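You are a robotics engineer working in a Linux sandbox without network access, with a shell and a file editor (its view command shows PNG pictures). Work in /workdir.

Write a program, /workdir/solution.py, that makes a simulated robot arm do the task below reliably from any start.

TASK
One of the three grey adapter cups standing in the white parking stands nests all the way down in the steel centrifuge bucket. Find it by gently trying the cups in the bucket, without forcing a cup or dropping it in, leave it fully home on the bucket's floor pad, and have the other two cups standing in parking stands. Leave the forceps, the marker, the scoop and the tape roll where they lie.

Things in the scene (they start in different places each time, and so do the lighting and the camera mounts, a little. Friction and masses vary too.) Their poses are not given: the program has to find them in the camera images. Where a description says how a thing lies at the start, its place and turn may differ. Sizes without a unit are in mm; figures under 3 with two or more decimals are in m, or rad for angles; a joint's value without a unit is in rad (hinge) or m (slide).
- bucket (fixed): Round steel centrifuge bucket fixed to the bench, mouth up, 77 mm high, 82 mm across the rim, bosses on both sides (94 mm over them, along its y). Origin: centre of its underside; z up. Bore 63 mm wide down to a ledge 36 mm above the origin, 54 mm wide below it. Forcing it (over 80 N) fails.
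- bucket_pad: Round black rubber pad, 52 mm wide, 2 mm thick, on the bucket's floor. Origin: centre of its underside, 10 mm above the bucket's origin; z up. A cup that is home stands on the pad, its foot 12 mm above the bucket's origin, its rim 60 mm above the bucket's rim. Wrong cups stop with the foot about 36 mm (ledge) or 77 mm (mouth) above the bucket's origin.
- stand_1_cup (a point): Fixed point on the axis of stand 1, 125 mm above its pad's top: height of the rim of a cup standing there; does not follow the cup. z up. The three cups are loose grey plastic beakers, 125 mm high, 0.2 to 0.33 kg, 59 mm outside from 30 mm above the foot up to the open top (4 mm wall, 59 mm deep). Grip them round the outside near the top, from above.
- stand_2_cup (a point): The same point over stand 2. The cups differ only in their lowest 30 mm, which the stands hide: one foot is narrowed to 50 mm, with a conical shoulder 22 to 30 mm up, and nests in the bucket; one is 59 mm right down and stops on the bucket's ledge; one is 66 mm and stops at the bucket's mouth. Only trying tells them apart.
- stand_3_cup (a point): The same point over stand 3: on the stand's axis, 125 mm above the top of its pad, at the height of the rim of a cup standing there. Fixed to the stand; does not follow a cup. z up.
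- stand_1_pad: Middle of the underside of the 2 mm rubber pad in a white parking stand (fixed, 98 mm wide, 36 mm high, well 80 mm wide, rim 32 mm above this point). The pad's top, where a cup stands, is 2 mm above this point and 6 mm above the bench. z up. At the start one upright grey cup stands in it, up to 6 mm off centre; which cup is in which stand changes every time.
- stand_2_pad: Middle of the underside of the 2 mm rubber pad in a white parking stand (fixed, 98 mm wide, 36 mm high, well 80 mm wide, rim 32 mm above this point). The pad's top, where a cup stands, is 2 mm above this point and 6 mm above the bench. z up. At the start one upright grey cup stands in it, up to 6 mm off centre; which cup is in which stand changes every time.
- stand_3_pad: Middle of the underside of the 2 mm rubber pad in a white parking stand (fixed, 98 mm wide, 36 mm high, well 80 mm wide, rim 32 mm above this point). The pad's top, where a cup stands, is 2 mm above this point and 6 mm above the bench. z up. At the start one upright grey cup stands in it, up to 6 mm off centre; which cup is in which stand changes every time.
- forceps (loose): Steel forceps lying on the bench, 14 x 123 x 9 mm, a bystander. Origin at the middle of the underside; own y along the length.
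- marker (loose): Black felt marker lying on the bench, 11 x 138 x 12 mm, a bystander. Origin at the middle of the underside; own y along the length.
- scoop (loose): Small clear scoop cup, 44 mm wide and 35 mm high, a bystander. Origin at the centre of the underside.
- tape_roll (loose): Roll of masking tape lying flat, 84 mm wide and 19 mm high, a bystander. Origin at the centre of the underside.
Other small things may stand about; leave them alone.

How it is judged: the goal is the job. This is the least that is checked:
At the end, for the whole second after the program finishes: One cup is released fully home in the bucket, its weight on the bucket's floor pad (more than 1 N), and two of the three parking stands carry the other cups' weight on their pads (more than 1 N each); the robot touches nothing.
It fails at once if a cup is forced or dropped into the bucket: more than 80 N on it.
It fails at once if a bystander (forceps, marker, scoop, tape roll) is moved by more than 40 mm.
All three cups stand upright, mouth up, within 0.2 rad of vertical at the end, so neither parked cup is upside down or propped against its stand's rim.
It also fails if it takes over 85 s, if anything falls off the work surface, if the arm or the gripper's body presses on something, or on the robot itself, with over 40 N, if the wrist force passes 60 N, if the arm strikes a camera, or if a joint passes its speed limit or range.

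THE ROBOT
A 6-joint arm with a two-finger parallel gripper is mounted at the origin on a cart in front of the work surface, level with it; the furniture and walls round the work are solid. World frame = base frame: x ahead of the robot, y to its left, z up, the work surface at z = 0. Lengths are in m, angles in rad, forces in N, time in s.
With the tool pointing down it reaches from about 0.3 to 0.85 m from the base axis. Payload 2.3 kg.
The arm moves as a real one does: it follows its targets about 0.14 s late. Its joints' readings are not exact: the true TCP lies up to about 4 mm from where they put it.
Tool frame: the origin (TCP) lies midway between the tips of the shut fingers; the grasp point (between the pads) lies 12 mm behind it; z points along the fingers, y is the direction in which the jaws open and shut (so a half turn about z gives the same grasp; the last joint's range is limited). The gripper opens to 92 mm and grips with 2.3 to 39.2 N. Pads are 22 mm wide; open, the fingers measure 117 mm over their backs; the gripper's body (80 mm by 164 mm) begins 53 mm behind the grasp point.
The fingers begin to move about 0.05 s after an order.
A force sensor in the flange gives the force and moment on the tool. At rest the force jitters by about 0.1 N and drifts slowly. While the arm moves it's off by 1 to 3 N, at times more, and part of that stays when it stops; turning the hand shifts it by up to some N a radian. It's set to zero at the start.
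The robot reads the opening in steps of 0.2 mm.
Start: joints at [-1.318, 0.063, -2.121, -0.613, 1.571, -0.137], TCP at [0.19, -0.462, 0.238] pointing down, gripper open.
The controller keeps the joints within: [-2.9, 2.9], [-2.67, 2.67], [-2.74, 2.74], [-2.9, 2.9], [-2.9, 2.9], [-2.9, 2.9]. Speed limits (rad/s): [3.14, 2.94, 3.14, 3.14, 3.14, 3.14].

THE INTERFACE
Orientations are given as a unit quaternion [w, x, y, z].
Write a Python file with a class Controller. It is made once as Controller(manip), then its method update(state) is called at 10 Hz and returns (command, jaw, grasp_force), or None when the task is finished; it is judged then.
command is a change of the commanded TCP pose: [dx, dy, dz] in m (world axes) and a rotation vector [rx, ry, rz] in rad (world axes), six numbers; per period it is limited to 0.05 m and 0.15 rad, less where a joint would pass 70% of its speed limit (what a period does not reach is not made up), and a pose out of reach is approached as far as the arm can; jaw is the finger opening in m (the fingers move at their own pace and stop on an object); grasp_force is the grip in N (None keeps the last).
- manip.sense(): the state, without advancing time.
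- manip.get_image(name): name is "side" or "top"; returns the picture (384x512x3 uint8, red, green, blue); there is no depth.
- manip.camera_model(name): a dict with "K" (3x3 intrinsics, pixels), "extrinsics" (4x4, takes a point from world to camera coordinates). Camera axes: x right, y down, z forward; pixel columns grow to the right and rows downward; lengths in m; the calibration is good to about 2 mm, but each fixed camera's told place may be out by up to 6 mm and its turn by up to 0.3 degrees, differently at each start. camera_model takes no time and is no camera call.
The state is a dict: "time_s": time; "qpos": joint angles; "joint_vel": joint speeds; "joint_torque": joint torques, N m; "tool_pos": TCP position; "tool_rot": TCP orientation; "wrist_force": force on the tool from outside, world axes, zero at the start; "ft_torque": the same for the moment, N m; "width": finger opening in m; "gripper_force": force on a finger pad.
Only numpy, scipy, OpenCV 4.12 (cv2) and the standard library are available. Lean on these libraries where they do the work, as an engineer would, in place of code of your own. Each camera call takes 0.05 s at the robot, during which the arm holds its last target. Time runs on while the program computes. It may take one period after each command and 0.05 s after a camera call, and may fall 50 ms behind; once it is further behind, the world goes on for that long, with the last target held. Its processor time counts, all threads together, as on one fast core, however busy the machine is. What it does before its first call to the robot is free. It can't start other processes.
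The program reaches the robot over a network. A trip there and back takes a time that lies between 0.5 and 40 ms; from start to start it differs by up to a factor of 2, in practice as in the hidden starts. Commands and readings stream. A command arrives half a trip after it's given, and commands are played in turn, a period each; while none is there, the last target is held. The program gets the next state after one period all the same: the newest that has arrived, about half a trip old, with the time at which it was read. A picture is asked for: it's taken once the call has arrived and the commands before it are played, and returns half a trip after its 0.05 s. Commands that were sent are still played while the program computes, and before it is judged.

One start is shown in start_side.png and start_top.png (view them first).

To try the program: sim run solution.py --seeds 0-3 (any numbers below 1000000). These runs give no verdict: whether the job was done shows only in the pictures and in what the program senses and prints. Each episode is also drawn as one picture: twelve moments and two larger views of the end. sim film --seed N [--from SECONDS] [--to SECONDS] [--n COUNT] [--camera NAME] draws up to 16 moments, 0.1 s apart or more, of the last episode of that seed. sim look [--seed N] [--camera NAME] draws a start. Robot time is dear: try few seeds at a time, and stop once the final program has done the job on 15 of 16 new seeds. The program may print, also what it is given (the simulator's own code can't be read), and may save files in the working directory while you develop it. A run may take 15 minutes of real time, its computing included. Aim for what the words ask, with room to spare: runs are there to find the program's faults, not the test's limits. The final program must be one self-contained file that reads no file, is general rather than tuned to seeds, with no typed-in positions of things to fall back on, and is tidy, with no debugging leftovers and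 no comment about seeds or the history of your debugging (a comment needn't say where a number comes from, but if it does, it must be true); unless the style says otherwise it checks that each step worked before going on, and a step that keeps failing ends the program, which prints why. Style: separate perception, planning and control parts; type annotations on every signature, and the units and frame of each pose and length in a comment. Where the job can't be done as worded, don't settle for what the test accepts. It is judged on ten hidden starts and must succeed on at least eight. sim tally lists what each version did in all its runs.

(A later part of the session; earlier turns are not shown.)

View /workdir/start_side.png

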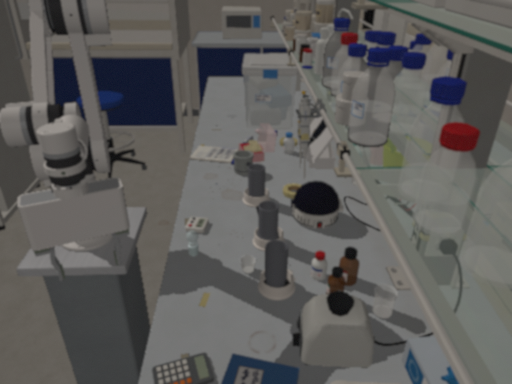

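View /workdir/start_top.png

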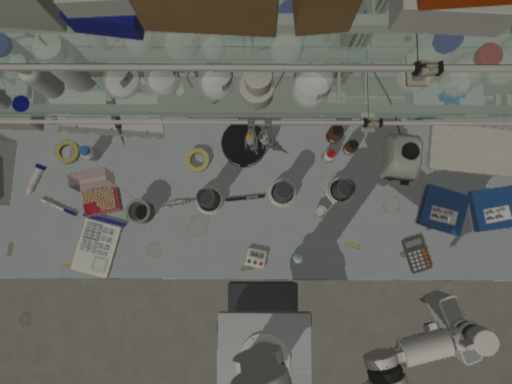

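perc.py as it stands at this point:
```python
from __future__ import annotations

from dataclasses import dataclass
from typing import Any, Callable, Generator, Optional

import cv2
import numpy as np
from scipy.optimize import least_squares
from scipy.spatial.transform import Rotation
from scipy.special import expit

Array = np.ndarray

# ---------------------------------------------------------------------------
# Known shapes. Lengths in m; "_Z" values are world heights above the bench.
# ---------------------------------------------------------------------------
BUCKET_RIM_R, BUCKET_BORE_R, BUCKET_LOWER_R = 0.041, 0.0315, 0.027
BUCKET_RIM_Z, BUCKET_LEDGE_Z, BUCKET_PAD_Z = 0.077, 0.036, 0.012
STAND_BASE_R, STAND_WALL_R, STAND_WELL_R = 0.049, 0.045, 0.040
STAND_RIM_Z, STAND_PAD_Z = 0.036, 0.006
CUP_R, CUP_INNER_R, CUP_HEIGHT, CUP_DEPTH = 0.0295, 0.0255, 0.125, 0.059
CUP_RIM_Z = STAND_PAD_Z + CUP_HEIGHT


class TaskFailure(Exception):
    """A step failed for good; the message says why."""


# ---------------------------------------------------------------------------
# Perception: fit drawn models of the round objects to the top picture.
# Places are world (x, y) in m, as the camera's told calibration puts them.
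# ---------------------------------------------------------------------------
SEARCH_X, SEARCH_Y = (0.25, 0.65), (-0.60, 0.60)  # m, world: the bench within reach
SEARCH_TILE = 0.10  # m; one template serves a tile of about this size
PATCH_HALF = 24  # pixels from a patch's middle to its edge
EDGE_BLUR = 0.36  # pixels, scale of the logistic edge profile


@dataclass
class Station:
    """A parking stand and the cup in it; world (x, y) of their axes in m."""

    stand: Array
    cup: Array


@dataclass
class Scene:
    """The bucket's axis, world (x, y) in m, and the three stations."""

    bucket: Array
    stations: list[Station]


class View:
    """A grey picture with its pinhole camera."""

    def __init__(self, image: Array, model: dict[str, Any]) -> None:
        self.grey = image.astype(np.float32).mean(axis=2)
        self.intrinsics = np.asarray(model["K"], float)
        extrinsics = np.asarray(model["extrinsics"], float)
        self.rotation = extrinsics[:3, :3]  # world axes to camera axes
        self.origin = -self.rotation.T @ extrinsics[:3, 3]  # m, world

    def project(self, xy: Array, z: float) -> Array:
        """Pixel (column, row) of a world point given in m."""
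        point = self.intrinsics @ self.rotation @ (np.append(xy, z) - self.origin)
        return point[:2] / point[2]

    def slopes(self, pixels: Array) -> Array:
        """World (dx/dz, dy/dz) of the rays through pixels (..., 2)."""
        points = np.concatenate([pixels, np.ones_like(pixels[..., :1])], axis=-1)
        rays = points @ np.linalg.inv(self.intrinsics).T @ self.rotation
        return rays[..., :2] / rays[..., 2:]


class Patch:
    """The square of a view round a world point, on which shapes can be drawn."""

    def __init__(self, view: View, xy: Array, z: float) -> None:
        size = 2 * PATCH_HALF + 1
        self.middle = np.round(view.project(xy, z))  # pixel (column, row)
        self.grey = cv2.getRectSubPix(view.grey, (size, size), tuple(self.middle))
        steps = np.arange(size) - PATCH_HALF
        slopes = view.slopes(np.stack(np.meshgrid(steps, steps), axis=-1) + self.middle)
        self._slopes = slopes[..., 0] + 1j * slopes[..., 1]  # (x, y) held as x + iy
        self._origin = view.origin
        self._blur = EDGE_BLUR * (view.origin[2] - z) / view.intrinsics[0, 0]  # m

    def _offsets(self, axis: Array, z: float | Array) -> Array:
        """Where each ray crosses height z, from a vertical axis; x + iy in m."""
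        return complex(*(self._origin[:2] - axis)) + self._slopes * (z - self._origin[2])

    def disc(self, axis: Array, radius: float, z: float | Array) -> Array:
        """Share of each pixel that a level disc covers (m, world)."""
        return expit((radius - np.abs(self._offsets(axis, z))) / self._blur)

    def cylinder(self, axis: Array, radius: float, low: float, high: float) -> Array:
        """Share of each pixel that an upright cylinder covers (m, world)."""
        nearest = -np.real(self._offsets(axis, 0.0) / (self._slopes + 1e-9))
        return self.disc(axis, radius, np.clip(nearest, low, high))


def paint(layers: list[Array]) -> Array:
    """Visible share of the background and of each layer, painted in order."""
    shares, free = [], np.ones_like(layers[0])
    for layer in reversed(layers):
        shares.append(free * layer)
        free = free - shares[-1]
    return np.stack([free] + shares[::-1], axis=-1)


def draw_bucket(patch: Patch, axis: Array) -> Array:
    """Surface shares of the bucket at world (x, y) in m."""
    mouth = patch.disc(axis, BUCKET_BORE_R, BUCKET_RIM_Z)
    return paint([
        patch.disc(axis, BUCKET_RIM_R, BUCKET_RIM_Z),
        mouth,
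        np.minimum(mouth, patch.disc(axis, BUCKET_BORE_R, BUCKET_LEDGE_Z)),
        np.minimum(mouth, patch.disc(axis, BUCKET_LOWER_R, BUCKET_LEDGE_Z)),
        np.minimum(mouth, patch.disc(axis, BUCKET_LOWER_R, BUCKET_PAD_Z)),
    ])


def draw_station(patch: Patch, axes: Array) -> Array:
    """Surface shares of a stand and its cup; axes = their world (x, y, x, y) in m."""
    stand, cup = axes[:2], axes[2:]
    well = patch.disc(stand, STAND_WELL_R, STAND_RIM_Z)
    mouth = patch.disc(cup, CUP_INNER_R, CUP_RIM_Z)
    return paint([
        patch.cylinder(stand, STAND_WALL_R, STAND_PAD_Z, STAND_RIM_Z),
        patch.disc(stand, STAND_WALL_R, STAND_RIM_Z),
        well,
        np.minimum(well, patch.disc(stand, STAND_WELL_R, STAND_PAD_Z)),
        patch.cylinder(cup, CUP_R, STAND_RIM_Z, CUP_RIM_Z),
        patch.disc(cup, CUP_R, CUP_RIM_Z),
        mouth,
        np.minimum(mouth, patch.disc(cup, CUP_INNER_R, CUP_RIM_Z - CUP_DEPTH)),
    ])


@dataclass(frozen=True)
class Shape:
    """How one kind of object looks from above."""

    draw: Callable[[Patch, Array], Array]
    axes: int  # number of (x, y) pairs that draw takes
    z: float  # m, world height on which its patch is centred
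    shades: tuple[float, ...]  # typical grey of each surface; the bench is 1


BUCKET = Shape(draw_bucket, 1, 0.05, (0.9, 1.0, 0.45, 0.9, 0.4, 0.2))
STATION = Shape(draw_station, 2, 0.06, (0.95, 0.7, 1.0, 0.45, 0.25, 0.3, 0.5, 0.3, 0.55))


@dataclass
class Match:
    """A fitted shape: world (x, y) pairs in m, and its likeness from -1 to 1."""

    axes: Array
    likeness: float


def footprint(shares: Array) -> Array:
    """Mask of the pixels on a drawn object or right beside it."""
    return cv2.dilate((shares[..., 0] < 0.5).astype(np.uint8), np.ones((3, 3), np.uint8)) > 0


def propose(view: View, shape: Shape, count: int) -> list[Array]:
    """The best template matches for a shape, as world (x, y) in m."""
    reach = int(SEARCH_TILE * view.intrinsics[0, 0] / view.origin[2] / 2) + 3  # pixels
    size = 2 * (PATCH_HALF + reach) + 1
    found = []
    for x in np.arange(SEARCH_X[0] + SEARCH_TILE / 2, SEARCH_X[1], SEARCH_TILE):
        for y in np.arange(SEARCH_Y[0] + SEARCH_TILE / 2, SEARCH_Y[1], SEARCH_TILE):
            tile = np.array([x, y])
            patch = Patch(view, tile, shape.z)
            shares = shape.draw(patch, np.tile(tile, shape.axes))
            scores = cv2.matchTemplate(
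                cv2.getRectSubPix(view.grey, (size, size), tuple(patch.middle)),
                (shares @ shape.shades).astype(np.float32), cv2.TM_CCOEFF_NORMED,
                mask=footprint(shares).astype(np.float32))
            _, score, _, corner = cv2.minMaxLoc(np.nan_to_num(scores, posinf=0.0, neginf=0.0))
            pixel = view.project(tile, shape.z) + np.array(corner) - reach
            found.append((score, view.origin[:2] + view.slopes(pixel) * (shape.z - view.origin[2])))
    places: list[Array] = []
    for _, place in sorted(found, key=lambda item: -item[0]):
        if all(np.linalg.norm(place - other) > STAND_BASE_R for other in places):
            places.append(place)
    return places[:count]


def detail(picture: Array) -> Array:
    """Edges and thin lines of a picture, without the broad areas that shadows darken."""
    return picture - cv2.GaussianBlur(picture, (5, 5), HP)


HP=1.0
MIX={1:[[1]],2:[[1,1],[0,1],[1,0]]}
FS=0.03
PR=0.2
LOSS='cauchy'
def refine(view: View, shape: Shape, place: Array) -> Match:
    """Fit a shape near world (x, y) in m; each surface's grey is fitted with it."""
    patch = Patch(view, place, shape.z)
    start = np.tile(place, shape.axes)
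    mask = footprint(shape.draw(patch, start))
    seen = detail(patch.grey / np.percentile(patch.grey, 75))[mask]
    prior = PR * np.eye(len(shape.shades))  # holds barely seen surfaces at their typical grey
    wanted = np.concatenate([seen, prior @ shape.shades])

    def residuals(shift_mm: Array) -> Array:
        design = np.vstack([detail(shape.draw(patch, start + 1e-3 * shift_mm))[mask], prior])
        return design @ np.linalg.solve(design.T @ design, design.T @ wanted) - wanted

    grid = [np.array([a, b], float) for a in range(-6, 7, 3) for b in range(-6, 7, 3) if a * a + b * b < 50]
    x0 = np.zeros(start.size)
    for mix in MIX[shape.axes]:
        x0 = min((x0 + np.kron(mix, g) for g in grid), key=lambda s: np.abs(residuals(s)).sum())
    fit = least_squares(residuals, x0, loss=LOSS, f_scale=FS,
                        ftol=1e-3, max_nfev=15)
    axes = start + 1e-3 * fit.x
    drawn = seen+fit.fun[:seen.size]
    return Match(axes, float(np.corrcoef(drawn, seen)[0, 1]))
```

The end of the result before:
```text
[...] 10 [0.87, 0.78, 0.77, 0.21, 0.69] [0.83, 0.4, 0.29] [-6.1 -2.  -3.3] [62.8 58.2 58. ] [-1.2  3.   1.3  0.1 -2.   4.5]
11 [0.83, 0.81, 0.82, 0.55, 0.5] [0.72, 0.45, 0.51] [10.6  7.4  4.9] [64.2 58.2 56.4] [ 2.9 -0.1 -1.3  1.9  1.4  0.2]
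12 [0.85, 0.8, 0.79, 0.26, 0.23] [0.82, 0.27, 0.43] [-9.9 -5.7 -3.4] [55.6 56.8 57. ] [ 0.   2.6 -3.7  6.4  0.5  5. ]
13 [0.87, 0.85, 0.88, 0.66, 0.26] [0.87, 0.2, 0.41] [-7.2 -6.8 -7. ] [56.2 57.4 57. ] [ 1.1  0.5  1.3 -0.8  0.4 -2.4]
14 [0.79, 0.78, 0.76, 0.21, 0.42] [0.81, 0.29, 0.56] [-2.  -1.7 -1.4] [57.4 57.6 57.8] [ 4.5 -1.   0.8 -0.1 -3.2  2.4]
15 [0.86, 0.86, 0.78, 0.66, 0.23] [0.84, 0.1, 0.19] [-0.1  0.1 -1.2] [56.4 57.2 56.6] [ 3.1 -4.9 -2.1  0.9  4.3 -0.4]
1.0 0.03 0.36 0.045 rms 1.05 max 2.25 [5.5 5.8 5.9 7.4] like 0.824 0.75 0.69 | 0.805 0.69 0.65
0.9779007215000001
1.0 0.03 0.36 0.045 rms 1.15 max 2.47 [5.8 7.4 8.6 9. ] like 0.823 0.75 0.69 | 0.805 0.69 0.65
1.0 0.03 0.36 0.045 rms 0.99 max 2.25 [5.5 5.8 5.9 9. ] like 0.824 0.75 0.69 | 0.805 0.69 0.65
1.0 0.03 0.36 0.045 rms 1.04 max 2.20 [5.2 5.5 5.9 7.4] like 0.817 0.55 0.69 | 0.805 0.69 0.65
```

```bash
cd /workdir; python3 - <<'E'
s=open('perc.py').read()
a=s.index('def detail(')
s=s[:a]+'''def detail(picture: Array) -> Array:
    """Edges and thin lines of a picture, without the broad areas that shadows darken."""
    return picture - cv2.GaussianBlur(picture, (5, 5), 1.0)


def refine(view: View, shape: Shape, place: Array) -> Match:
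    """Fit a shape near world (x, y) in m; each surface's grey is fitted with it."""
    patch = Patch(view, place, shape.z)
    start = np.tile(place, shape.axes)
    mask = footprint(shape.draw(patch, start))
    seen = detail(patch.grey / np.percentile(patch.grey, 75))[mask]
    prior = 0.2 * np.eye(len(shape.shades))  # holds barely seen surfaces at their typical grey
    wanted = np.concatenate([seen, prior @ shape.shades])

    def residuals(shift_mm: Array) -> Array:
        design = np.vstack([detail(shape.draw(patch, start + 1e-3 * shift_mm))[mask], prior])
        return design @ np.linalg.solve(design.T @ design, design.T @ wanted) - wanted

    shift = np.zeros(start.size)
    for moved in shape.moves:
        shift = min((shift + np.kron(moved, step) for step in COARSE_STEPS),
                    key=lambda trial: np.abs(residuals(trial)).sum())
    fit = least_squares(residuals, shift, loss="cauchy", f_scale=0.03, ftol=1e-3, max_nfev=15)
    axes = start + 1e-3 * fit.x
    fine = np.corrcoef(seen + fit.fun[:seen.size], seen)[0, 1]
    broad = np.corrcoef(shape.draw(patch, axes)[mask] @ shape.shades, patch.grey[mask])[0, 1]
    return Match(axes, float(min(fine, broad)))


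def find_scene(view: View) -> Scene:
    """Locate the bucket and the three stations in the top view."""
    def ranked(shape: Shape, count: int) -> list[Match]:
        matches = [refine(view, shape, place) for place in propose(view, shape, count)]
        return sorted((m for m in matches if m.likeness > MIN_LIKENESS), key=lambda m: -m.likeness)

    chosen = ranked(BUCKET, 3)[:1]
    if not chosen:
        raise TaskFailure("the bucket is not in the top picture")
    for match in ranked(STATION, 5):
        if all(np.linalg.norm(match.axes[:2] - m.axes[:2]) > 2 * STAND_WALL_R for m in chosen):
            chosen.append(match)
    if len(chosen) < 4:
        raise TaskFailure(f"only {len(chosen) - 1} of 3 cups are in the top picture")
    return Scene(chosen[0].axes, [Station(m.axes[:2], m.axes[2:]) for m in chosen[1:4]])
'''
s=s.replace("edge profile\n","edge profile\nCOARSE_STEPS = [(a, b) for a in range(-6, 7, 3) for b in range(-6, 7, 3) if a * a + b * b < 50]  # mm\nMIN_LIKENESS = 0.5\n")
s=s.replace("    z: float  # m, world height on","    moves: tuple[tuple[int, ...], ...]  # which of the pairs each round of the coarse search moves\n    z: float  # m, world height on")
s=s.replace("draw_bucket, 1, ","draw_bucket, 1, ((1,),), ").replace("draw_station, 2, 0.06, ","draw_station, 2, ((1, 1), (0, 1), (1, 0)), 0.06,\n                ")
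open('perc.py','w').write(s)
E
cat > tp3.py <<'E'
import pickle,glob,time,sys
from perc import *
for i,f in enumerate(sorted(glob.glob('data/*'))):
    d=pickle.load(open(f,'rb'));v=View(*d['top'])
    B=[refine(v,BUCKET,p) for p in propose(v,BUCKET,3)]
    S=[refine(v,STATION,p) for p in propose(v,STATION,5)]
    t=time.process_time();find_scene(v)
    print(i,round(time.process_time()-t,2),'B',[(round(b.likeness,2),(b.axes[:2]*1e3).astype(int).tolist()) for b in B],'S',[round(b.likeness,2) for b in S[:3]],[(round(b.likeness,2),(b.axes[:2]*1e3).astype(int).tolist()) for b in S[3:]])
E
OMP_NUM_THREADS=1 python3 tp3.py
cat perc.py - > exp1.py <<'E'

import pickle
class Controller:
    def __init__(s,m):
        s.m=m;s.g=s.run();s.log=[];s.jaw=0.0;s.f=5.;s.tag=''
    def update(s,st):
        s.st=st
        try: c=next(s.g)
        except StopIteration:
            pickle.dump(s.log,open('log.pkl','wb'));return None
        s.log.append((s.tag,st,s.p.copy(),s.jaw))
        return c,s.jaw,s.f
    def step(s,d,r=np.zeros(3)):
        s.p=s.p+d
        yield np.r_[d,r]
    def move(s,p,T,r=np.zeros(3)):
        n=int(T*10);d=np.array(p)-s.p;u=np.diff(.5-.5*np.cos(np.linspace(0,np.pi,n+1)))
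        for k in u: yield from s.step(d*k,r*k)
    def wait(s,n):
        for _ in range(n): yield from s.step(np.zeros(3))
    def touch(s,d,v,lim=4):
        f0=s.st['wrist_force'].copy();d=np.array(d,float)
        for _ in range(int(0.045/v*10)):
            if np.linalg.norm(s.st['wrist_force']-f0)>lim:break
            yield from s.step(d*v*.1)
        yield from s.wait(4)
    def run(s):
        s.p=s.st['tool_pos'].copy()
        sc=find_scene(View(s.m.get_image('top'),s.m.camera_model('top')));print(sc)
        q=s.st['tool_rot'];R=Rotation.from_quat(q,scalar_first=True)
        r=(Rotation.from_rotvec([np.pi,0,0])*R.inv()).as_rotvec()
        s.tag='go';yield from s.move([*sc.bucket,0.2],2.5,r)
        yield from s.move([*sc.bucket,0.09],1);yield from s.wait(5)
        s.tag='in';yield from s.move([*sc.bucket,0.064],1);yield from s.wait(5)
        c=s.p.copy()
        for d in ([0,1,0],[0,-1,0],[1,0,0],[-1,0,0]):
            s.tag=str(d);yield from s.touch(d,0.012,3);yield from s.move(c,0.5);yield from s.wait(4)
        s.tag='open';s.f=4.;s.jaw=0.06;yield from s.wait(12)
        s.jaw=0.;yield from s.wait(8)
        s.tag='down';yield from s.move([*sc.bucket,0.10],0.6)
        s.jaw=.092;yield from s.wait(10)
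E
sim run exp1.py --seeds 0; cat > pl.py <<'E'
import pickle,numpy as np,sys
np.set_printoptions(precision=1,suppress=True,linewidth=200,floatmode='fixed')
for tag,st,p,j in pickle.load(open(sys.argv[1],'rb')):
    if len(sys.argv)>2 and not float(sys.argv[2])<=st['time_s']<=float(sys.argv[3]):continue
    print('%.2f'%st['time_s'],tag,p*1e3,(st['tool_pos']-p)*1e3,st['wrist_force'],st['ft_torque']*100,'%.1f %.1f'%(st['width']*1e3,st['gripper_force']))
E
python3 pl.py log.pkl
```

```text
0 1.44 B [(0.81, [324, 311]), (0.27, [611, -467]), (0.24, [496, 580])] S [0.85, 0.82, 0.82] [(0.34, [553, -572]), (0.46, [328, 291])]
1 1.44 B [(0.69, [511, -115]), (0.65, [532, -382]), (0.18, [606, -466])] S [0.82, 0.75, 0.79] [(0.24, [549, -553]), (0.3, [510, -128])]
2 1.42 B [(0.82, [439, 354]), (0.24, [615, -467]), (0.28, [346, -134])] S [0.82, 0.79, 0.66] [(0.43, [649, 259]), (0.37, [556, -573])]
3 1.43 B [(0.86, [533, -393]), (0.28, [610, -473]), (0.2, [491, 561])] S [0.82, 0.82, 0.84] [(0.58, [534, -386]), (0.31, [553, -576])]
4 1.43 B [(0.82, [456, -209]), (0.44, [426, -91]), (0.27, [606, -464])] S [0.83, 0.84, 0.82] [(0.24, [551, -559]), (0.24, [529, 532])]
5 1.54 B [(0.85, [536, -325]), (0.54, [452, -225]), (0.13, [336, -109])] S [0.84, 0.83, 0.8] [(0.57, [532, -323]), (0.35, [542, -567])]
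6 1.44 B [(0.86, [550, -299]), (0.5, [554, -200]), (0.16, [604, -474])] S [0.79, 0.81, 0.82] [(0.38, [554, -576]), (0.25, [524, 526])]
7 1.58 B [(0.76, [569, 82]), (0.48, [434, -204]), (0.19, [613, -473])] S [0.83, 0.85, 0.83] [(0.43, [258, -405]), (0.35, [546, -564])]
8 1.45 B [(0.72, [555, -53]), (0.27, [615, -463]), (0.53, [595, -263])] S [0.79, 0.78, 0.74] [(0.68, [665, -126]), (0.4, [557, -572])]
9 1.37 B [(0.81, [452, 326]), (0.44, [490, -212]), (0.17, [338, -108])] S [0.84, 0.82, 0.81] [(0.25, [545, -562]), (0.23, [528, 532])]
10 1.41 B [(0.83, [457, -398]), (0.4, [290, -353]), (0.29, [609, -467])] S [0.87, 0.75, 0.77] [(0.21, [548, -552]), (0.55, [464, -376])]
11 1.35 B [(0.72, [433, 178]), (0.45, [446, -65]), (0.51, [422, 22])] S [0.83, 0.81, 0.82] [(0.55, [617, 271]), (0.5, [382, 125])]
12 1.36 B [(0.82, [446, 209]), (0.27, [607, -463]), (0.43, [341, 369])] S [0.85, 0.8, 0.79] [(0.26, [545, -557]), (0.23, [530, 537])]
13 1.44 B [(0.87, [480, 404]), (0.2, [613, -473]), (0.41, [292, -395])] S [0.87, 0.85, 0.88] [(0.66, [661, -135]), (0.26, [552, -562])]
14 1.36 B [(0.81, [478, 353]), (0.29, [609, -460]), (0.56, [437, -361])] S [0.79, 0.72, 0.76] [(0.21, [549, -549]), (0.42, [299, 132])]
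15 1.26 B [(0.84, [447, -412]), (0.1, [600, -466]), (0.19, [490, 572])] S [0.86, 0.78, 0.74] [(0.57, [448, -390]), (0.23, [549, -554])]
seed 0: ran (23.17 s, 0.39 s of it while the program computed)
  peaks (forces smoothed over 0.04 s; joint_speed as a share of its limit): {'wrist_N': 26.46, 'joint_speed': 0.58}
  printed:
    Scene(bucket=array([0.32488487, 0.31198252]), stations=[Station(stand=array([ 0.49587627, -0.36619071]), cup=array([ 0.49610829, -0.3625342 ])), Station(stand=array([0.5424842 , 0.00089791]), cup=array([ 0.54002072, -0.00227581])), Station(stand=array([ 0.418728  , -0.12031539]), cup=array([ 0.4203443 , -0.11668325]))])
seed 0 drawn, picture: /workdir/pics/film_17_0.png
1 run
0.00 go [ 190.5 -459.2  238.1] [-0.5 -3.1  0.2] [0.0 0.0 0.0] [-0.0 -0.0  0.0] 91.8 0.0
0.55 go [ 192.1 -450.1  237.7] [ -2.1 -12.2   0.7] [-0.1 -0.2 -0.3] [-0.5  0.7  0.5] 90.3 0.0
0.65 go [ 194.7 -435.1  236.9] [ -4.5 -26.2   2.2] [-0.1 -0.1  0.2] [-3.1  0.6 -1.0] 79.7 0.0
0.75 go [ 198.3 -414.4  235.9] [ -6.9 -40.4   2.7] [-1.0 -0.9  0.4] [-3.6  1.5 -0.1] 66.9 0.0
0.85 go [ 202.8 -388.4  234.6] [ -9.3 -53.3   2.6] [-0.1 -1.5  0.1] [-4.3  1.0 -0.5] 53.8 0.0
0.95 go [ 208.2 -357.4  233.1] [-11.5 -66.1   3.3] [-1.1 -1.5 -0.5] [-4.0  2.0 -0.4] 40.7 0.0
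1.05 go [ 214.4 -321.9  231.3] [-13.5 -78.4   4.2] [-0.8 -0.5 -0.2] [-3.3  3.1 -0.0] 27.7 0.0
1.15 go [ 221.3 -282.6  229.4] [-15.0 -89.6   5.3] [-0.3 -0.6 -0.2] [-4.2  3.3 -0.1] 14.6 0.0
1.25 go [ 228.7 -240.0  227.3] [-16.6 -98.8   5.7] [-1.6 -0.6  0.1] [-4.2  4.5 -0.1] 2.8 0.0
1.35 go [ 236.6 -194.8  225.0] [ -17.8 -106.5    6.1] [-2.0  0.3 -1.7] [-3.5  5.9  0.4] 0.5 0.0
1.45 go [ 244.8 -147.7  222.7] [ -18.7 -112.6    6.5] [-1.9 -1.7 -0.3] [-3.0  6.6  0.7] 0.5 0.0
1.55 go [253.2 -99.5 220.3] [ -19.1 -117.1    6.9] [-2.2  0.5 -0.0] [-1.1  7.5  0.7] 0.5 0.0
1.65 go [261.7 -50.8 217.9] [ -19.0 -120.1    7.5] [-1.9  0.8  0.6] [-0.5  7.7  1.0] 0.5 0.0
1.75 go [270.1  -2.6 215.5] [ -18.3 -121.4    8.3] [-2.8  0.7 -1.0] [-0.6 11.2  1.4] 0.5 0.0
1.85 go [278.3  44.5 213.2] [ -17.3 -120.9    9.1] [-2.0 -0.8 -0.8] [-2.6 10.4  1.2] 0.5 0.0
1.95 go [286.1  89.7 211.0] [ -16.8 -117.9    9.0] [-1.7 -0.4 -1.2] [-0.6 11.8  2.1] 0.5 0.0
2.05 go [293.6 132.3 208.9] [ -16.3 -113.1    8.7] [-1.9 -0.7  0.2] [-2.2 11.4  1.5] 0.5 0.0
2.15 go [300.4 171.6 206.9] [ -16.7 -106.4    6.9] [-4.8  0.1 -0.8] [-1.6 13.1  2.8] 0.5 0.0
2.25 go [306.6 207.1 205.2] [-16.4 -98.2   5.6] [-3.8 -1.1  0.9] [-1.9 13.9  3.0] 0.5 0.0
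2.35 go [312.0 238.0 203.7] [-15.5 -88.5   4.4] [-4.2 -1.3 -0.8] [-4.3 13.8  3.4] 0.5 0.0
2.45 go [316.5 264.1 202.4] [-14.1 -77.3   3.2] [-4.8 -0.3 -0.5] [-1.5 15.1  3.7] 0.5 0.0
2.55 go [320.1 284.8 201.3] [-12.2 -64.8   2.3] [-4.7 -1.5 -0.3] [-2.9 14.6  3.1] 0.5 0.0
2.65 go [322.8 299.8 200.6] [-10.0 -51.2   1.6] [-4.5 -1.6 -0.2] [-3.5 15.5  4.0] 0.5 0.0
2.75 go [324.4 308.9 200.2] [ -7.5 -36.8   1.0] [-4.7 -1.0 -0.9] [-3.7 15.5  4.1] 0.5 0.0
2.85 go [324.9 312.0 200.0] [ -5.0 -21.8   0.3] [-4.9 -2.7  0.2] [-4.4 15.7  4.3] 0.5 0.0
2.95 go [324.9 312.0 197.3] [-2.8 -9.6  2.5] [-4.7 -1.6  0.3] [-2.8 15.6  3.9] 0.5 0.0
3.05 go [324.9 312.0 189.5] [-1.2 -3.3 10.4] [-4.6 -2.2 -0.1] [-4.6 14.4  4.3] 0.5 0.0
3.15 go [324.9 312.0 177.3] [-0.0 -1.0 22.1] [-4.8 -2.5 -0.7] [-7.8 16.4  4.4] 0.5 0.0
3.25 go [324.9 312.0 162.0] [ 1.4  0.2 33.8] [-4.9 -2.4  1.1] [-5.4 16.0  4.0] 0.5 0.0
3.35 go [324.9 312.0 145.0] [ 1.5  0.3 40.7] [-5.5 -2.9  0.8] [-6.5 17.2  5.1] 0.5 0.0
3.45 go [324.9 312.0 128.0] [ 1.2  0.1 43.6] [-5.6 -1.9  1.2] [-4.9 17.8  4.5] 0.5 0.0
3.55 go [324.9 312.0 112.7] [ 1.1 -0.0 42.5] [-5.0 -2.5 -0.5] [-5.7 18.4  4.2] 0.5 0.0
3.65 go [324.9 312.0 100.5] [ 0.8 -0.2 37.3] [-5.6 -1.8 -0.4] [-5.5 16.8  5.4] 0.5 0.0
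3.75 go [324.9 312.0  92.7] [ 0.4 -0.5 28.5] [-5.2 -1.8 -0.7] [-5.2 17.6  4.9] 0.5 0.0
3.85 go [324.9 312.0  90.0] [-0.1 -0.8 16.9] [-4.9 -2.3  0.3] [-6.0 17.5  4.6] 0.5 0.0
3.95 go [324.9 312.0  90.0] [-0.5 -1.1  6.5] [-5.4 -1.6 -0.4] [-5.8 17.4  4.4] 0.5 0.0
4.05 go [324.9 312.0  90.0] [-0.6 -1.2  1.0] [-5.2 -1.7 -0.3] [-4.2 17.4  3.6] 0.5 0.0
4.15 go [324.9 312.0  90.0] [-0.0 -0.6  0.5] [-5.3 -1.6  0.0] [-3.9 16.3  4.3] 0.5 0.0
4.25 go [324.9 312.0  90.0] [ 0.4 -0.1  1.2] [-4.9 -1.8  0.1] [-4.7 16.0  3.9] 0.5 0.0
4.35 go [324.9 312.0  90.0] [0.4 0.0 1.3] [-5.0 -2.1 -0.2] [-6.2 16.9  3.4] 0.5 0.0
4.45 in [324.9 312.0  89.4] [0.4 0.1 2.0] [-5.0 -1.7 -0.3] [-5.8 16.0  4.3] 0.5 0.0
4.55 in [324.9 312.0  87.5] [0.4 0.0 3.6] [-4.9 -1.7 -0.1] [-5.8 16.5  4.0] 0.5 0.0
4.65 in [324.9 312.0  84.6] [0.4 0.1 5.8] [-5.1 -1.8 -0.2] [-5.8 17.6  4.1] 0.5 0.0
4.75 in [324.9 312.0  81.0] [0.6 0.2 8.1] [-5.3 -2.4  0.4] [-5.8 16.9  4.9] 0.5 0.0
4.85 in [324.9 312.0  77.0] [0.4 0.1 9.5] [-5.1 -2.5 -0.1] [-6.0 16.3  4.4] 0.5 0.0
4.95 in [324.9 312.0  73.0] [ 0.1 -0.1  9.9] [-5.0 -1.7 -0.2] [-5.4 17.1  4.9] 0.5 0.0
5.05 in [324.9 312.0  69.4] [-0.0 -0.2  9.4] [-5.2 -2.2  0.2] [-5.8 16.2  4.0] 0.5 0.0
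5.15 in [324.9 312.0  66.5] [-0.1 -0.3  8.2] [-6.1 -2.4 -0.3] [-6.2 17.9  4.4] 0.5 0.0
5.25 in [324.9 312.0  64.6] [-0.1 -0.3  6.3] [-5.4 -3.0  0.3] [-6.5 17.0  4.3] 0.5 0.0
5.35 in [324.9 312.0  64.0] [-0.2 -0.3  3.7] [-5.0 -1.6  0.5] [-5.3 17.0  4.5] 0.5 0.0
5.45 in [324.9 312.0  64.0] [-0.1 -0.3  1.5] [-5.2 -2.1  0.4] [-6.1 16.3  4.3] 0.5 0.0
5.55 in [324.9 312.0  64.0] [-0.1 -0.3  0.4] [-5.0 -2.2  0.5] [-6.0 16.1  4.2] 0.5 0.0
5.65 in [324.9 312.0  64.0] [ 0.1 -0.2  0.4] [-5.4 -2.0  0.3] [-6.0 16.5  4.8] 0.5 0.0
5.75 in [324.9 312.0  64.0] [ 0.2 -0.1  0.5] [-5.0 -2.3 -0.1] [-6.7 16.2  4.6] 0.5 0.0
5.85 in [324.9 312.0  64.0] [ 0.2 -0.1  0.5] [-5.1 -2.2 -0.0] [-6.8 16.5  4.5] 0.5 0.0
5.95 [0, 1, 0] [324.9 313.2  64.0] [ 0.2 -1.3  0.5] [-5.0 -2.2 -0.0] [-6.3 15.9  4.4] 0.5 0.0
6.05 [0, 1, 0] [324.9 314.4  64.0] [ 0.1 -2.5  0.4] [-5.1 -2.2  0.1] [-5.7 16.5  4.5] 0.5 0.0
6.15 [0, 1, 0] [324.9 315.6  64.0] [-0.3 -3.4  0.1] [-4.9 -2.1 -0.2] [-5.6 16.5  4.5] 0.5 0.0
6.25 [0, 1, 0] [324.9 316.8  64.0] [-0.5 -3.6  0.0] [-5.2 -2.3 -0.2] [-7.5 16.0  3.9] 0.5 0.0
6.35 [0, 1, 0] [324.9 318.0  64.0] [-0.2 -3.3  0.2] [-5.0 -2.0  0.1] [-6.3 15.6  4.2] 0.5 0.0
6.45 [0, 1, 0] [324.9 319.2  64.0] [ 0.0 -3.1  0.3] [-5.1 -2.0 -0.1] [-6.0 15.6  4.3] 0.5 0.0
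6.55 [0, 1, 0] [324.9 320.4  64.0] [ 0.0 -3.1  0.2] [-5.4 -2.5 -0.1] [-6.7 16.9  3.9] 0.5 0.0
6.65 [0, 1, 0] [324.9 321.6  64.0] [-0.0 -3.2  0.2] [-5.1 -2.3 -0.2] [-6.2 16.7  4.1] 0.5 0.0
6.75 [0, 1, 0] [324.9 322.8  64.0] [ 0.0 -3.2  0.2] [-5.0 -1.9  0.1] [-5.2 17.1  4.5] 0.5 0.0
6.85 [0, 1, 0] [324.9 324.0  64.0] [ 0.0 -3.1  0.2] [-5.0 -2.1 -0.1] [-6.1 17.3  4.5] 0.5 0.0
6.95 [0, 1, 0] [324.9 325.2  64.0] [ 0.0 -3.2  0.2] [-5.5 -2.0  0.2] [-6.7 17.3  4.8] 0.5 0.0
7.05 [0, 1, 0] [324.9 326.4  64.0] [ 0.0 -3.1  0.2] [-5.3 -2.5 -0.1] [-7.1 17.2  4.3] 0.5 0.0
7.15 [0, 1, 0] [324.9 327.6  64.0] [ 0.0 -3.1  0.2] [-5.5 -2.0  0.0] [-5.9 17.1  4.6] 0.5 0.0
7.25 [0, 1, 0] [324.9 328.8  64.0] [ 0.0 -3.1  0.2] [-5.2 -2.0 -0.7] [-6.6 16.7  4.0] 0.5 0.0
7.35 [0, 1, 0] [324.9 330.0  64.0] [ 0.0 -3.1  0.2] [-4.8 -2.1  0.0] [-7.4 16.6  4.0] 0.5 0.0
7.45 [0, 1, 0] [324.9 330.0  64.0] [ 0.1 -2.1  0.1] [-4.8 -5.8  0.5] [-69.9  15.4   0.1] 0.5 1.5
7.55 [0, 1, 0] [324.9 330.0  64.0] [ 0.2 -1.9 -0.0] [ -9.4 -13.6   9.3] [-211.5   91.7   -3.7] 0.5 6.3
7.65 [0, 1, 0] [324.9 330.0  64.0] [ 0.2 -1.9 -0.1] [ -9.6 -15.3  10.6] [-240.0   95.5   -5.2] 0.5 7.0
7.75 [0, 1, 0] [324.9 330.0  64.0] [ 0.2 -1.9 -0.1] [-10.1 -15.5  11.1] [-247.0  103.4   -5.2] 0.5 7.4
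7.85 [0, 1, 0] [324.9 328.3  64.0] [ 0.2 -0.2 -0.1] [-10.2 -15.7  11.3] [-247.9  105.7   -5.6] 0.5 7.4
7.95 [0, 1, 0] [324.9 323.8  64.0] [ 0.2  4.3 -0.1] [-10.0 -15.5  11.4] [-248.1  106.1   -5.9] 0.5 7.4
8.05 [0, 1, 0] [324.9 318.2  64.0] [ 0.2  9.8 -0.1] [ -8.6 -10.2   8.8] [-156.3   81.8   -1.3] 0.5 4.8
8.15 [0, 1, 0] [324.9 313.7  64.0] [ 0.1 12.9 -0.1] [-5.1 -1.7 -0.1] [-4.2 15.2  3.8] 0.5 0.0
8.25 [0, 1, 0] [324.9 312.0  64.0] [-0.2  9.6 -0.3] [-5.2 -2.3  0.2] [-5.8 17.6  5.1] 0.5 0.0
8.35 [0, 1, 0] [324.9 312.0  64.0] [-0.6  4.1 -0.4] [-5.6 -2.6  0.6] [-7.2 16.2  4.2] 0.5 0.0
8.45 [0, 1, 0] [324.9 312.0  64.0] [-0.4  0.9 -0.2] [-5.5 -1.7  0.3] [-6.2 17.3  4.2] 0.5 0.0
8.55 [0, 1, 0] [324.9 312.0  64.0] [0.0 0.1 0.1] [-5.2 -1.6 -0.3] [-5.0 16.3  4.3] 0.5 0.0
8.65 [0, 1, 0] [324.9 312.0  64.0] [0.2 0.1 0.3] [-5.1 -1.9 -0.3] [-4.9 17.1  3.8] 0.5 0.0
8.75 [0, -1, 0] [324.9 310.8  64.0] [0.2 1.3 0.3] [-5.2 -1.6 -0.3] [-4.7 16.8  4.9] 0.5 0.0
8.85 [0, -1, 0] [324.9 309.6  64.0] [0.0 2.4 0.2] [-5.2 -1.5 -0.3] [-4.0 16.8  4.8] 0.5 0.0
8.95 [0, -1, 0] [324.9 308.4  64.0] [0.0 2.8 0.1] [-5.8 -1.7 -0.1] [-5.1 17.5  4.2] 0.5 0.0
9.05 [0, -1, 0] [324.9 307.2  64.0] [-0.0  2.8  0.1] [-5.7 -2.2 -0.3] [-5.7 18.3  4.8] 0.5 0.0
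9.15 [0, -1, 0] [324.9 306.0  64.0] [-0.0  2.8  0.1] [-5.3 -1.9 -0.1] [-4.8 17.7  4.6] 0.5 0.0
9.25 [0, -1, 0] [324.9 304.8  64.0] [0.0 2.8 0.2] [-5.4 -1.8  0.2] [-4.9 17.1  4.8] 0.5 0.0
9.35 [0, -1, 0] [324.9 303.6  64.0] [0.1 2.8 0.2] [-4.8 -1.7 -0.0] [-4.5 16.1  3.8] 0.5 0.0
9.45 [0, -1, 0] [324.9 302.4  64.0] [0.0 2.8 0.2] [-5.2 -1.6 -0.1] [-4.8 17.1  4.2] 0.5 0.0
9.55 [0, -1, 0] [324.9 301.2  64.0] [0.0 2.8 0.2] [-5.0 -1.8 -0.3] [-5.1 16.5  4.3] 0.5 0.0
9.65 [0, -1, 0] [324.9 300.0  64.0] [0.0 2.8 0.2] [-5.2 -2.3  0.1] [-5.7 16.7  4.6] 0.5 0.0
9.75 [0, -1, 0] [324.9 298.8  64.0] [0.0 2.8 0.2] [-5.4 -2.4 -0.2] [-6.6 16.6  4.8] 0.5 0.0
9.85 [0, -1, 0] [324.9 297.6  64.0] [0.0 2.8 0.2] [-4.9 -1.9  0.4] [-5.7 15.6  3.8] 0.5 0.0
9.95 [0, -1, 0] [324.9 296.4  64.0] [0.0 2.8 0.2] [-5.2 -2.0  0.4] [-6.1 16.5  4.6] 0.5 0.0
10.05 [0, -1, 0] [324.9 295.2  64.0] [0.0 2.8 0.2] [-5.5 -1.7 -0.1] [-5.2 17.1  5.1] 0.5 0.0
10.15 [0, -1, 0] [324.9 294.0  64.0] [0.0 2.8 0.2] [-4.9 -1.3  0.0] [-3.9 15.8  4.2] 0.5 0.0
10.25 [0, -1, 0] [324.9 292.8  64.0] [0.0 2.8 0.2] [-5.5 -1.7  0.2] [-6.0 16.6  4.2] 0.5 0.0
10.35 [0, -1, 0] [324.9 291.6  64.0] [0.0 2.8 0.2] [-5.1 -2.1 -0.1] [-5.6 16.1  4.3] 0.5 0.0
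10.45 [0, -1, 0] [324.9 290.4  64.0] [0.0 2.8 0.2] [-5.1 -1.3 -0.3] [-4.1 16.4  4.4] 0.5 0.0
10.55 [0, -1, 0] [324.9 289.2  64.0] [0.0 2.8 0.2] [-5.0 -1.4  0.0] [-3.9 17.5  4.5] 0.5 0.0
10.65 [0, -1, 0] [324.9 288.0  64.0] [0.0 2.8 0.2] [-4.8 -1.7  0.3] [-5.1 16.1  4.5] 0.5 0.0
10.75 [0, -1, 0] [324.9 288.0  64.0] [-0.0  2.2  0.3] [-4.0  4.6 -3.4] [114.8  -5.5  12.0] 0.5 2.6
10.85 [0, -1, 0] [324.9 288.0  64.0] [-0.1  2.0  0.5] [-2.7 10.2 -6.9] [222.1 -24.9  17.7] 0.5 5.0
10.95 [0, -1, 0] [324.9 288.0  64.0] [-0.2  2.0  0.6] [-2.1 11.9 -8.0] [254.2 -32.2  20.3] 0.5 5.7
11.05 [0, -1, 0] [324.9 288.0  64.0] [-0.2  2.0  0.6] [-1.9 12.1 -8.5] [257.9 -36.2  20.4] 0.5 5.7
11.15 [0, -1, 0] [324.9 290.3  64.0] [-0.2 -0.3  0.6] [-1.8 12.2 -8.9] [257.9 -37.8  20.2] 0.5 5.8
11.25 [0, -1, 0] [324.9 296.3  64.0] [-0.2 -6.3  0.6] [-1.8 12.0 -8.8] [258.5 -37.4  20.4] 0.5 5.8
11.35 [0, -1, 0] [324.9 303.7  64.0] [ -0.2 -13.6   0.6] [-4.2  4.9 -4.7] [120.3   0.6  12.4] 0.5 2.9
11.45 [0, -1, 0] [324.9 309.7  64.0] [ -0.1 -17.4   0.4] [-5.2 -2.5 -0.7] [-8.6 16.8  3.7] 0.5 0.0
11.55 [0, -1, 0] [324.9 312.0  64.0] [  0.4 -12.9   0.6] [-5.1 -2.0 -0.2] [-6.4 17.5  4.3] 0.5 0.0
11.65 [0, -1, 0] [324.9 312.0  64.0] [ 0.9 -5.7  0.8] [-5.0 -2.1  0.6] [-5.3 16.9  4.1] 0.5 0.0
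11.75 [0, -1, 0] [324.9 312.0  64.0] [ 0.6 -1.6  0.5] [-4.7 -2.8 -0.0] [-5.8 16.0  3.9] 0.5 0.0
11.85 [0, -1, 0] [324.9 312.0  64.0] [ 0.1 -0.5  0.2] [-5.0 -2.5 -0.1] [-6.9 15.3  3.5] 0.5 0.0
11.95 [0, -1, 0] [324.9 312.0  64.0] [-0.2 -0.6  0.0] [-4.4 -2.4 -0.5] [-7.3 14.6  3.2] 0.5 0.0
12.05 [1, 0, 0] [326.1 312.0  64.0] [-1.4 -0.6  0.0] [-4.8 -2.3 -0.4] [-6.9 14.7  3.8] 0.5 0.0
12.15 [1, 0, 0] [327.3 312.0  64.0] [-2.4 -0.4  0.1] [-4.4 -2.3 -0.3] [-7.4 14.1  3.8] 0.5 0.0
12.25 [1, 0, 0] [328.5 312.0  64.0] [-3.1 -0.0  0.2] [-4.8 -1.9 -0.2] [-6.1 15.8  4.2] 0.5 0.0
12.35 [1, 0, 0] [329.7 312.0  64.0] [-3.4  0.4  0.3] [-5.1 -1.8 -0.2] [-5.1 17.6  4.1] 0.5 0.0
12.45 [1, 0, 0] [330.9 312.0  64.0] [-3.3  0.3  0.3] [-5.7 -1.9  0.0] [-6.0 17.4  5.0] 0.5 0.0
12.55 [1, 0, 0] [332.1 312.0  64.0] [-3.1  0.1  0.2] [-5.1 -1.7  0.2] [-5.5 15.8  4.4] 0.5 0.0
12.65 [1, 0, 0] [333.3 312.0  64.0] [-3.0 -0.0  0.2] [-5.1 -1.7  0.0] [-4.7 16.7  4.9] 0.5 0.0
12.75 [1, 0, 0] [334.5 312.0  64.0] [-3.0 -0.1  0.2] [-5.6 -1.9  0.2] [-4.3 16.8  4.8] 0.5 0.0
12.85 [1, 0, 0] [335.7 312.0  64.0] [-2.9 -0.1  0.2] [-5.4 -1.8  0.0] [-4.6 16.5  4.4] 0.5 0.0
12.95 [1, 0, 0] [336.9 312.0  64.0] [-2.9 -0.2  0.2] [-5.4 -2.3 -0.0] [-6.9 16.7  4.3] 0.5 0.0
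13.05 [1, 0, 0] [338.1 312.0  64.0] [-2.9 -0.2  0.2] [-5.1 -2.2  0.0] [-5.8 16.9  4.4] 0.5 0.0
13.15 [1, 0, 0] [339.3 312.0  64.0] [-2.9 -0.2  0.2] [-4.9 -2.1 -0.1] [-6.3 16.1  4.0] 0.5 0.0
13.25 [1, 0, 0] [340.5 312.0  64.0] [-2.9 -0.2  0.2] [-5.5 -2.1 -0.1] [-6.5 17.7  4.4] 0.5 0.0
13.35 [1, 0, 0] [340.5 312.0  64.0] [-2.2 -0.1  0.0] [-12.9  -4.9   6.5] [-50.6 148.2   8.4] 0.5 3.9
13.45 [1, 0, 0] [340.5 312.0  64.0] [-2.0 -0.0 -0.2] [-21.0  -7.7  14.6] [-99.7 285.2  12.8] 0.5 8.1
13.55 [1, 0, 0] [340.5 312.0  64.0] [-2.0 -0.0 -0.2] [-23.2  -8.9  17.2] [-119.9  326.8   14.1] 0.5 9.4
13.65 [1, 0, 0] [340.5 312.0  64.0] [-2.0 -0.0 -0.2] [-23.6  -9.1  17.8] [-126.9  332.6   13.4] 0.5 9.6
13.75 [1, 0, 0] [339.0 312.0  64.0] [-0.5 -0.0 -0.2] [-24.0  -9.5  18.1] [-129.2  335.7   13.2] 0.5 9.7
13.85 [1, 0, 0] [335.1 312.0  64.0] [ 3.4 -0.0 -0.2] [-23.7  -9.5  18.1] [-128.7  336.3   13.5] 0.5 9.8
13.95 [1, 0, 0] [330.3 312.0  64.0] [ 8.2 -0.0 -0.2] [-20.8  -7.2  15.3] [-90.2 276.8  13.4] 0.5 7.8
14.05 [1, 0, 0] [326.4 312.0  64.0] [11.2 -0.3 -0.2] [-5.7 -1.5 -0.0] [-5.3 16.7  5.4] 0.5 0.0
14.15 [1, 0, 0] [324.9 312.0  64.0] [ 8.9 -0.3 -0.2] [-5.1 -1.1 -0.1] [-5.2 15.7  4.0] 0.5 0.0
14.25 [1, 0, 0] [324.9 312.0  64.0] [ 3.8 -0.7 -0.4] [-5.0 -2.0  0.0] [-5.7 17.2  4.3] 0.5 0.0
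14.35 [1, 0, 0] [324.9 312.0  64.0] [ 0.9 -0.6 -0.2] [-4.9 -2.1 -0.1] [-6.2 17.1  4.3] 0.5 0.0
14.45 [1, 0, 0] [324.9 312.0  64.0] [ 0.3 -0.2  0.1] [-5.0 -2.3 -0.2] [-6.7 15.7  4.4] 0.5 0.0
14.55 [1, 0, 0] [324.9 312.0  64.0] [ 0.4 -0.1  0.3] [-5.0 -2.3 -0.1] [-7.3 15.4  3.8] 0.5 0.0
14.65 [-1, 0, 0] [323.7 312.0  64.0] [ 1.6 -0.0  0.3] [-4.9 -2.4 -0.3] [-7.1 15.7  3.8] 0.5 0.0
14.75 [-1, 0, 0] [322.5 312.0  64.0] [ 2.6 -0.1  0.2] [-5.0 -2.4 -0.2] [-7.0 15.3  4.0] 0.5 0.0
14.85 [-1, 0, 0] [321.3 312.0  64.0] [ 3.0 -0.2  0.1] [-4.9 -2.4 -0.2] [-6.3 14.9  3.8] 0.5 0.0
14.95 [-1, 0, 0] [320.1 312.0  64.0] [ 3.0 -0.2  0.1] [-4.9 -2.2 -0.4] [-6.2 14.6  4.3] 0.5 0.0
15.05 [-1, 0, 0] [318.9 312.0  64.0] [ 2.9 -0.2  0.1] [-4.9 -2.4  0.2] [-6.8 15.4  3.9] 0.5 0.0
15.15 [-1, 0, 0] [317.7 312.0  64.0] [ 3.0 -0.2  0.2] [-5.6 -2.0 -0.1] [-6.2 16.9  4.7] 0.5 0.0
15.25 [-1, 0, 0] [316.5 312.0  64.0] [ 3.0 -0.2  0.2] [-4.9 -2.0  0.2] [-6.4 15.8  3.5] 0.5 0.0
15.35 [-1, 0, 0] [315.3 312.0  64.0] [ 3.0 -0.2  0.2] [-4.8 -2.5 -0.1] [-6.9 15.4  4.0] 0.5 0.0
15.45 [-1, 0, 0] [314.1 312.0  64.0] [ 3.0 -0.2  0.2] [-4.7 -1.9 -0.1] [-6.1 16.1  3.6] 0.5 0.0
15.55 [-1, 0, 0] [312.9 312.0  64.0] [ 3.0 -0.2  0.2] [-5.1 -2.7 -0.5] [-7.8 16.6  4.0] 0.5 0.0
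15.65 [-1, 0, 0] [311.7 312.0  64.0] [ 3.0 -0.2  0.2] [-4.2 -2.5 -0.4] [-7.1 14.5  3.6] 0.5 0.0
15.75 [-1, 0, 0] [310.5 312.0  64.0] [ 3.0 -0.2  0.2] [-4.0 -2.1 -0.4] [-5.3 14.1  4.1] 0.5 0.0
15.85 [-1, 0, 0] [309.3 312.0  64.0] [ 3.0 -0.2  0.2] [-4.9 -1.8 -0.1] [-6.5 15.5  4.1] 0.5 0.0
15.95 [-1, 0, 0] [308.1 312.0  64.0] [ 3.0 -0.2  0.2] [-4.7 -1.3 -0.2] [-4.1 15.8  4.8] 0.5 0.0
16.05 [-1, 0, 0] [306.9 312.0  64.0] [ 3.0 -0.2  0.2] [-5.0 -1.9 -0.2] [-4.9 16.1  4.2] 0.5 0.0
16.15 [-1, 0, 0] [305.7 312.0  64.0] [ 3.0 -0.2  0.2] [-4.8 -1.8 -0.4] [-5.6 16.2  4.5] 0.5 0.0
16.25 [-1, 0, 0] [304.5 312.0  64.0] [ 3.0 -0.2  0.2] [-4.7 -2.0 -0.0] [-5.6 15.5  4.2] 0.5 0.0
16.35 [-1, 0, 0] [303.3 312.0  64.0] [ 3.0 -0.2  0.2] [-5.2 -2.0  0.2] [-5.1 17.2  4.7] 0.5 0.0
16.45 [-1, 0, 0] [302.1 312.0  64.0] [ 3.0 -0.2  0.2] [-5.1 -2.0 -0.2] [-6.0 15.5  3.9] 0.5 0.0
16.55 [-1, 0, 0] [300.9 312.0  64.0] [ 3.0 -0.2  0.2] [-4.8 -1.5 -0.2] [-4.6 14.6  3.7] 0.5 0.0
16.65 [-1, 0, 0] [299.7 312.0  64.0] [ 3.0 -0.2  0.2] [-4.9 -1.7 -0.2] [-4.6 15.4  3.9] 0.5 0.0
16.75 [-1, 0, 0] [298.5 312.0  64.0] [ 3.0 -0.2  0.2] [-5.1 -1.5 -0.3] [-5.1 16.1  3.6] 0.5 0.0
16.85 [-1, 0, 0] [297.3 312.0  64.0] [ 3.0 -0.2  0.2] [-4.8 -1.7 -0.1] [-5.4 15.1  4.2] 0.5 0.0
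16.95 [-1, 0, 0] [297.3 312.0  64.0] [ 2.5 -0.3  0.5] [ 1.8 -1.8 -4.0] [   0.0 -108.3   -2.8] 0.5 2.7
17.05 [-1, 0, 0] [297.3 312.0  64.0] [ 2.4 -0.4  0.7] [ 6.4 -1.3 -6.6] [   5.8 -197.7   -7.0] 0.5 4.6
17.15 [-1, 0, 0] [297.3 312.0  64.0] [ 2.3 -0.5  0.8] [ 7.3 -1.2 -7.5] [   6.6 -221.7   -7.9] 0.5 5.2
17.25 [-1, 0, 0] [297.3 312.0  64.0] [ 2.3 -0.5  0.9] [ 7.3 -0.7 -7.9] [   9.4 -225.4   -8.7] 0.5 5.2
17.35 [-1, 0, 0] [299.9 312.0  64.0] [-0.4 -0.5  0.9] [ 7.9 -0.8 -8.2] [  10.4 -227.4   -8.5] 0.5 5.2
17.45 [-1, 0, 0] [306.8 312.0  64.0] [-7.3 -0.5  0.9] [ 7.8 -0.7 -7.9] [  10.8 -228.4   -9.4] 0.5 5.2
17.55 [-1, 0, 0] [315.3 312.0  64.0] [-15.6  -0.5   0.8] [-0.0 -2.0 -4.0] [-12.3 -76.1  -0.4] 0.5 2.1
17.65 [-1, 0, 0] [322.2 312.0  64.0] [-19.8  -0.3   0.4] [-5.7 -2.0 -1.0] [-7.7 20.5  4.3] 0.5 0.0
17.75 [-1, 0, 0] [324.9 312.0  64.0] [-14.4   0.2   0.6] [-6.0 -1.7 -0.2] [-4.3 19.1  5.0] 0.5 0.0
17.85 [-1, 0, 0] [324.9 312.0  64.0] [-6.0  0.6  0.8] [-5.0 -1.2 -0.7] [-4.5 15.7  4.4] 0.5 0.0
17.95 [-1, 0, 0] [324.9 312.0  64.0] [-1.3  0.3  0.6] [-5.1 -1.4  0.3] [-5.5 14.7  4.4] 0.5 0.0
18.05 [-1, 0, 0] [324.9 312.0  64.0] [-0.3 -0.2  0.2] [-4.9 -2.0  0.4] [-5.1 15.4  3.9] 0.5 0.0
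18.15 [-1, 0, 0] [324.9 312.0  64.0] [-0.4 -0.4 -0.0] [-4.9 -1.9  0.3] [-5.0 15.6  4.4] 0.5 0.0
18.25 open [324.9 312.0  64.0] [-0.5 -0.4 -0.1] [-5.3 -2.0  0.3] [-5.1 16.7  4.6] 0.5 0.0
18.35 open [324.9 312.0  64.0] [-0.3 -0.2  0.1] [-5.0 -2.1  0.0] [-6.4 16.2  4.5] 2.0 0.0
18.45 open [324.9 312.0  64.0] [-0.1 -0.1  0.1] [-5.2 -2.3  0.2] [-5.9 16.1  4.7] 12.6 0.0
18.55 open [324.9 312.0  64.0] [-0.1 -0.1  0.1] [-5.0 -2.0  0.3] [-6.6 16.4  3.4] 25.4 0.0
18.65 open [324.9 312.0  64.0] [ 0.1 -0.8 -0.0] [-10.5  -9.7   6.3] [-137.3  106.5   10.0] 34.2 4.8
18.75 open [324.9 312.0  64.0] [ 0.2 -0.8 -0.0] [-11.0  -9.8   6.9] [-136.8  116.8   11.4] 34.2 4.9
18.85 open [324.9 312.0  64.0] [ 0.2 -0.8 -0.0] [-11.0  -9.9   7.1] [-136.6  116.4   10.7] 34.2 4.9
18.95 open [324.9 312.0  64.0] [ 0.2 -0.8 -0.0] [-11.0  -9.8   6.9] [-136.9  116.5   11.5] 34.2 4.9
19.05 open [324.9 312.0  64.0] [ 0.2 -0.8 -0.0] [-10.8  -9.9   7.0] [-136.4  115.6   10.5] 34.2 4.9
19.15 open [324.9 312.0  64.0] [ 0.2 -0.8 -0.0] [-10.7  -9.8   6.9] [-136.5  115.9   10.8] 34.2 4.9
19.25 open [324.9 312.0  64.0] [ 0.2 -0.8 -0.0] [-11.0  -9.7   7.0] [-136.1  116.0   10.8] 34.2 4.9
19.35 open [324.9 312.0  64.0] [ 0.2 -0.8 -0.0] [-11.0  -9.8   7.0] [-136.8  116.2   10.2] 34.2 4.9
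19.45 open [324.9 312.0  64.0] [ 0.2 -0.8 -0.0] [-11.2  -9.8   7.1] [-136.5  116.2   11.0] 34.2 4.9
19.55 open [324.9 312.0  64.0] [ 0.2 -0.8 -0.0] [-11.1  -9.9   6.7] [-136.4  116.5   11.1] 34.2 4.9
19.65 open [324.9 312.0  64.0] [ 0.2 -0.8 -0.0] [-11.1  -9.9   7.0] [-137.1  116.1   11.3] 34.2 4.9
19.75 open [324.9 312.0  64.0] [ 0.0 -0.5  0.0] [-5.5 -1.8 -0.1] [-3.6 16.6  4.6] 32.5 0.0
19.85 open [324.9 312.0  64.0] [-0.0 -0.4  0.0] [-5.4 -1.8 -0.1] [-5.1 17.6  4.0] 21.7 0.0
19.95 open [324.9 312.0  64.0] [-0.0 -0.4  0.0] [-5.5 -1.9  0.1] [-5.2 17.1  4.6] 9.0 0.0
20.05 open [324.9 312.0  64.0] [-0.0 -0.4  0.0] [-5.5 -1.8 -0.2] [-6.0 17.0  4.9] 1.2 0.0
20.15 open [324.9 312.0  64.0] [-0.0 -0.4  0.0] [-5.1 -2.0  0.1] [-5.5 17.4  4.7] 0.5 0.0
20.25 down [324.9 312.0  66.4] [ 0.1 -0.3 -2.3] [-5.4 -1.8 -0.1] [-5.5 16.9  4.7] 0.5 0.0
20.35 down [324.9 312.0  73.0] [ 0.1 -0.3 -8.9] [-5.3 -1.9 -0.1] [-5.5 17.2  4.5] 0.5 0.0
20.45 down [324.9 312.0  82.0] [ -0.5  -0.7 -17.4] [-5.1 -1.8 -0.6] [-5.8 16.6  4.0] 0.5 0.0
20.55 down [324.9 312.0  91.0] [ -0.8  -0.9 -22.2] [-5.0 -2.3 -1.0] [-6.5 14.6  3.4] 0.5 0.0
20.65 down [324.9 312.0  97.6] [ -0.2  -0.5 -20.1] [-4.7 -2.3 -0.8] [-6.1 15.5  3.7] 0.5 0.0
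20.75 down [324.9 312.0 100.0] [  0.4  -0.0 -12.6] [-5.9 -2.0 -0.5] [-5.4 17.5  4.4] 0.5 0.0
20.85 down [324.9 312.0 100.0] [ 1.0  0.4 -4.1] [-5.1 -2.4  0.4] [-6.9 16.6  4.2] 0.5 0.0
20.95 down [324.9 312.0 100.0] [1.2 0.5 0.6] [-5.4 -1.8 -0.3] [-5.6 17.9  4.0] 2.0 0.0
21.05 down [324.9 312.0 100.0] [0.6 0.1 0.8] [-5.4 -2.0 -0.5] [-6.5 17.6  4.5] 12.6 0.0
21.15 down [324.9 312.0 100.0] [ 0.1 -0.3 -0.1] [-4.9 -1.7 -0.2] [-6.0 16.5  4.7] 25.4 0.0
21.25 down [324.9 312.0 100.0] [-0.0 -0.4 -0.3] [-5.1 -1.8 -0.1] [-5.5 17.2  4.2] 38.5 0.0
21.35 down [324.9 312.0 100.0] [-0.0 -0.5 -0.4] [-5.2 -1.9  0.1] [-5.4 16.5  4.2] 51.6 0.0
21.45 down [324.9 312.0 100.0] [-0.0 -0.5 -0.4] [-4.9 -1.8  0.2] [-5.1 16.5  4.3] 64.7 0.0
21.55 down [324.9 312.0 100.0] [-0.0 -0.5 -0.4] [-5.5 -1.5  0.1] [-4.9 16.5  4.7] 77.7 0.0
21.65 down [324.9 312.0 100.0] [-0.0 -0.5 -0.4] [-5.1 -1.4  0.1] [-4.3 16.4  4.5] 89.1 0.0
21.75 down [324.9 312.0 100.0] [ 0.0 -0.4 -0.2] [-5.1 -1.1 -0.1] [-4.0 16.4  4.0] 91.5 0.0
```

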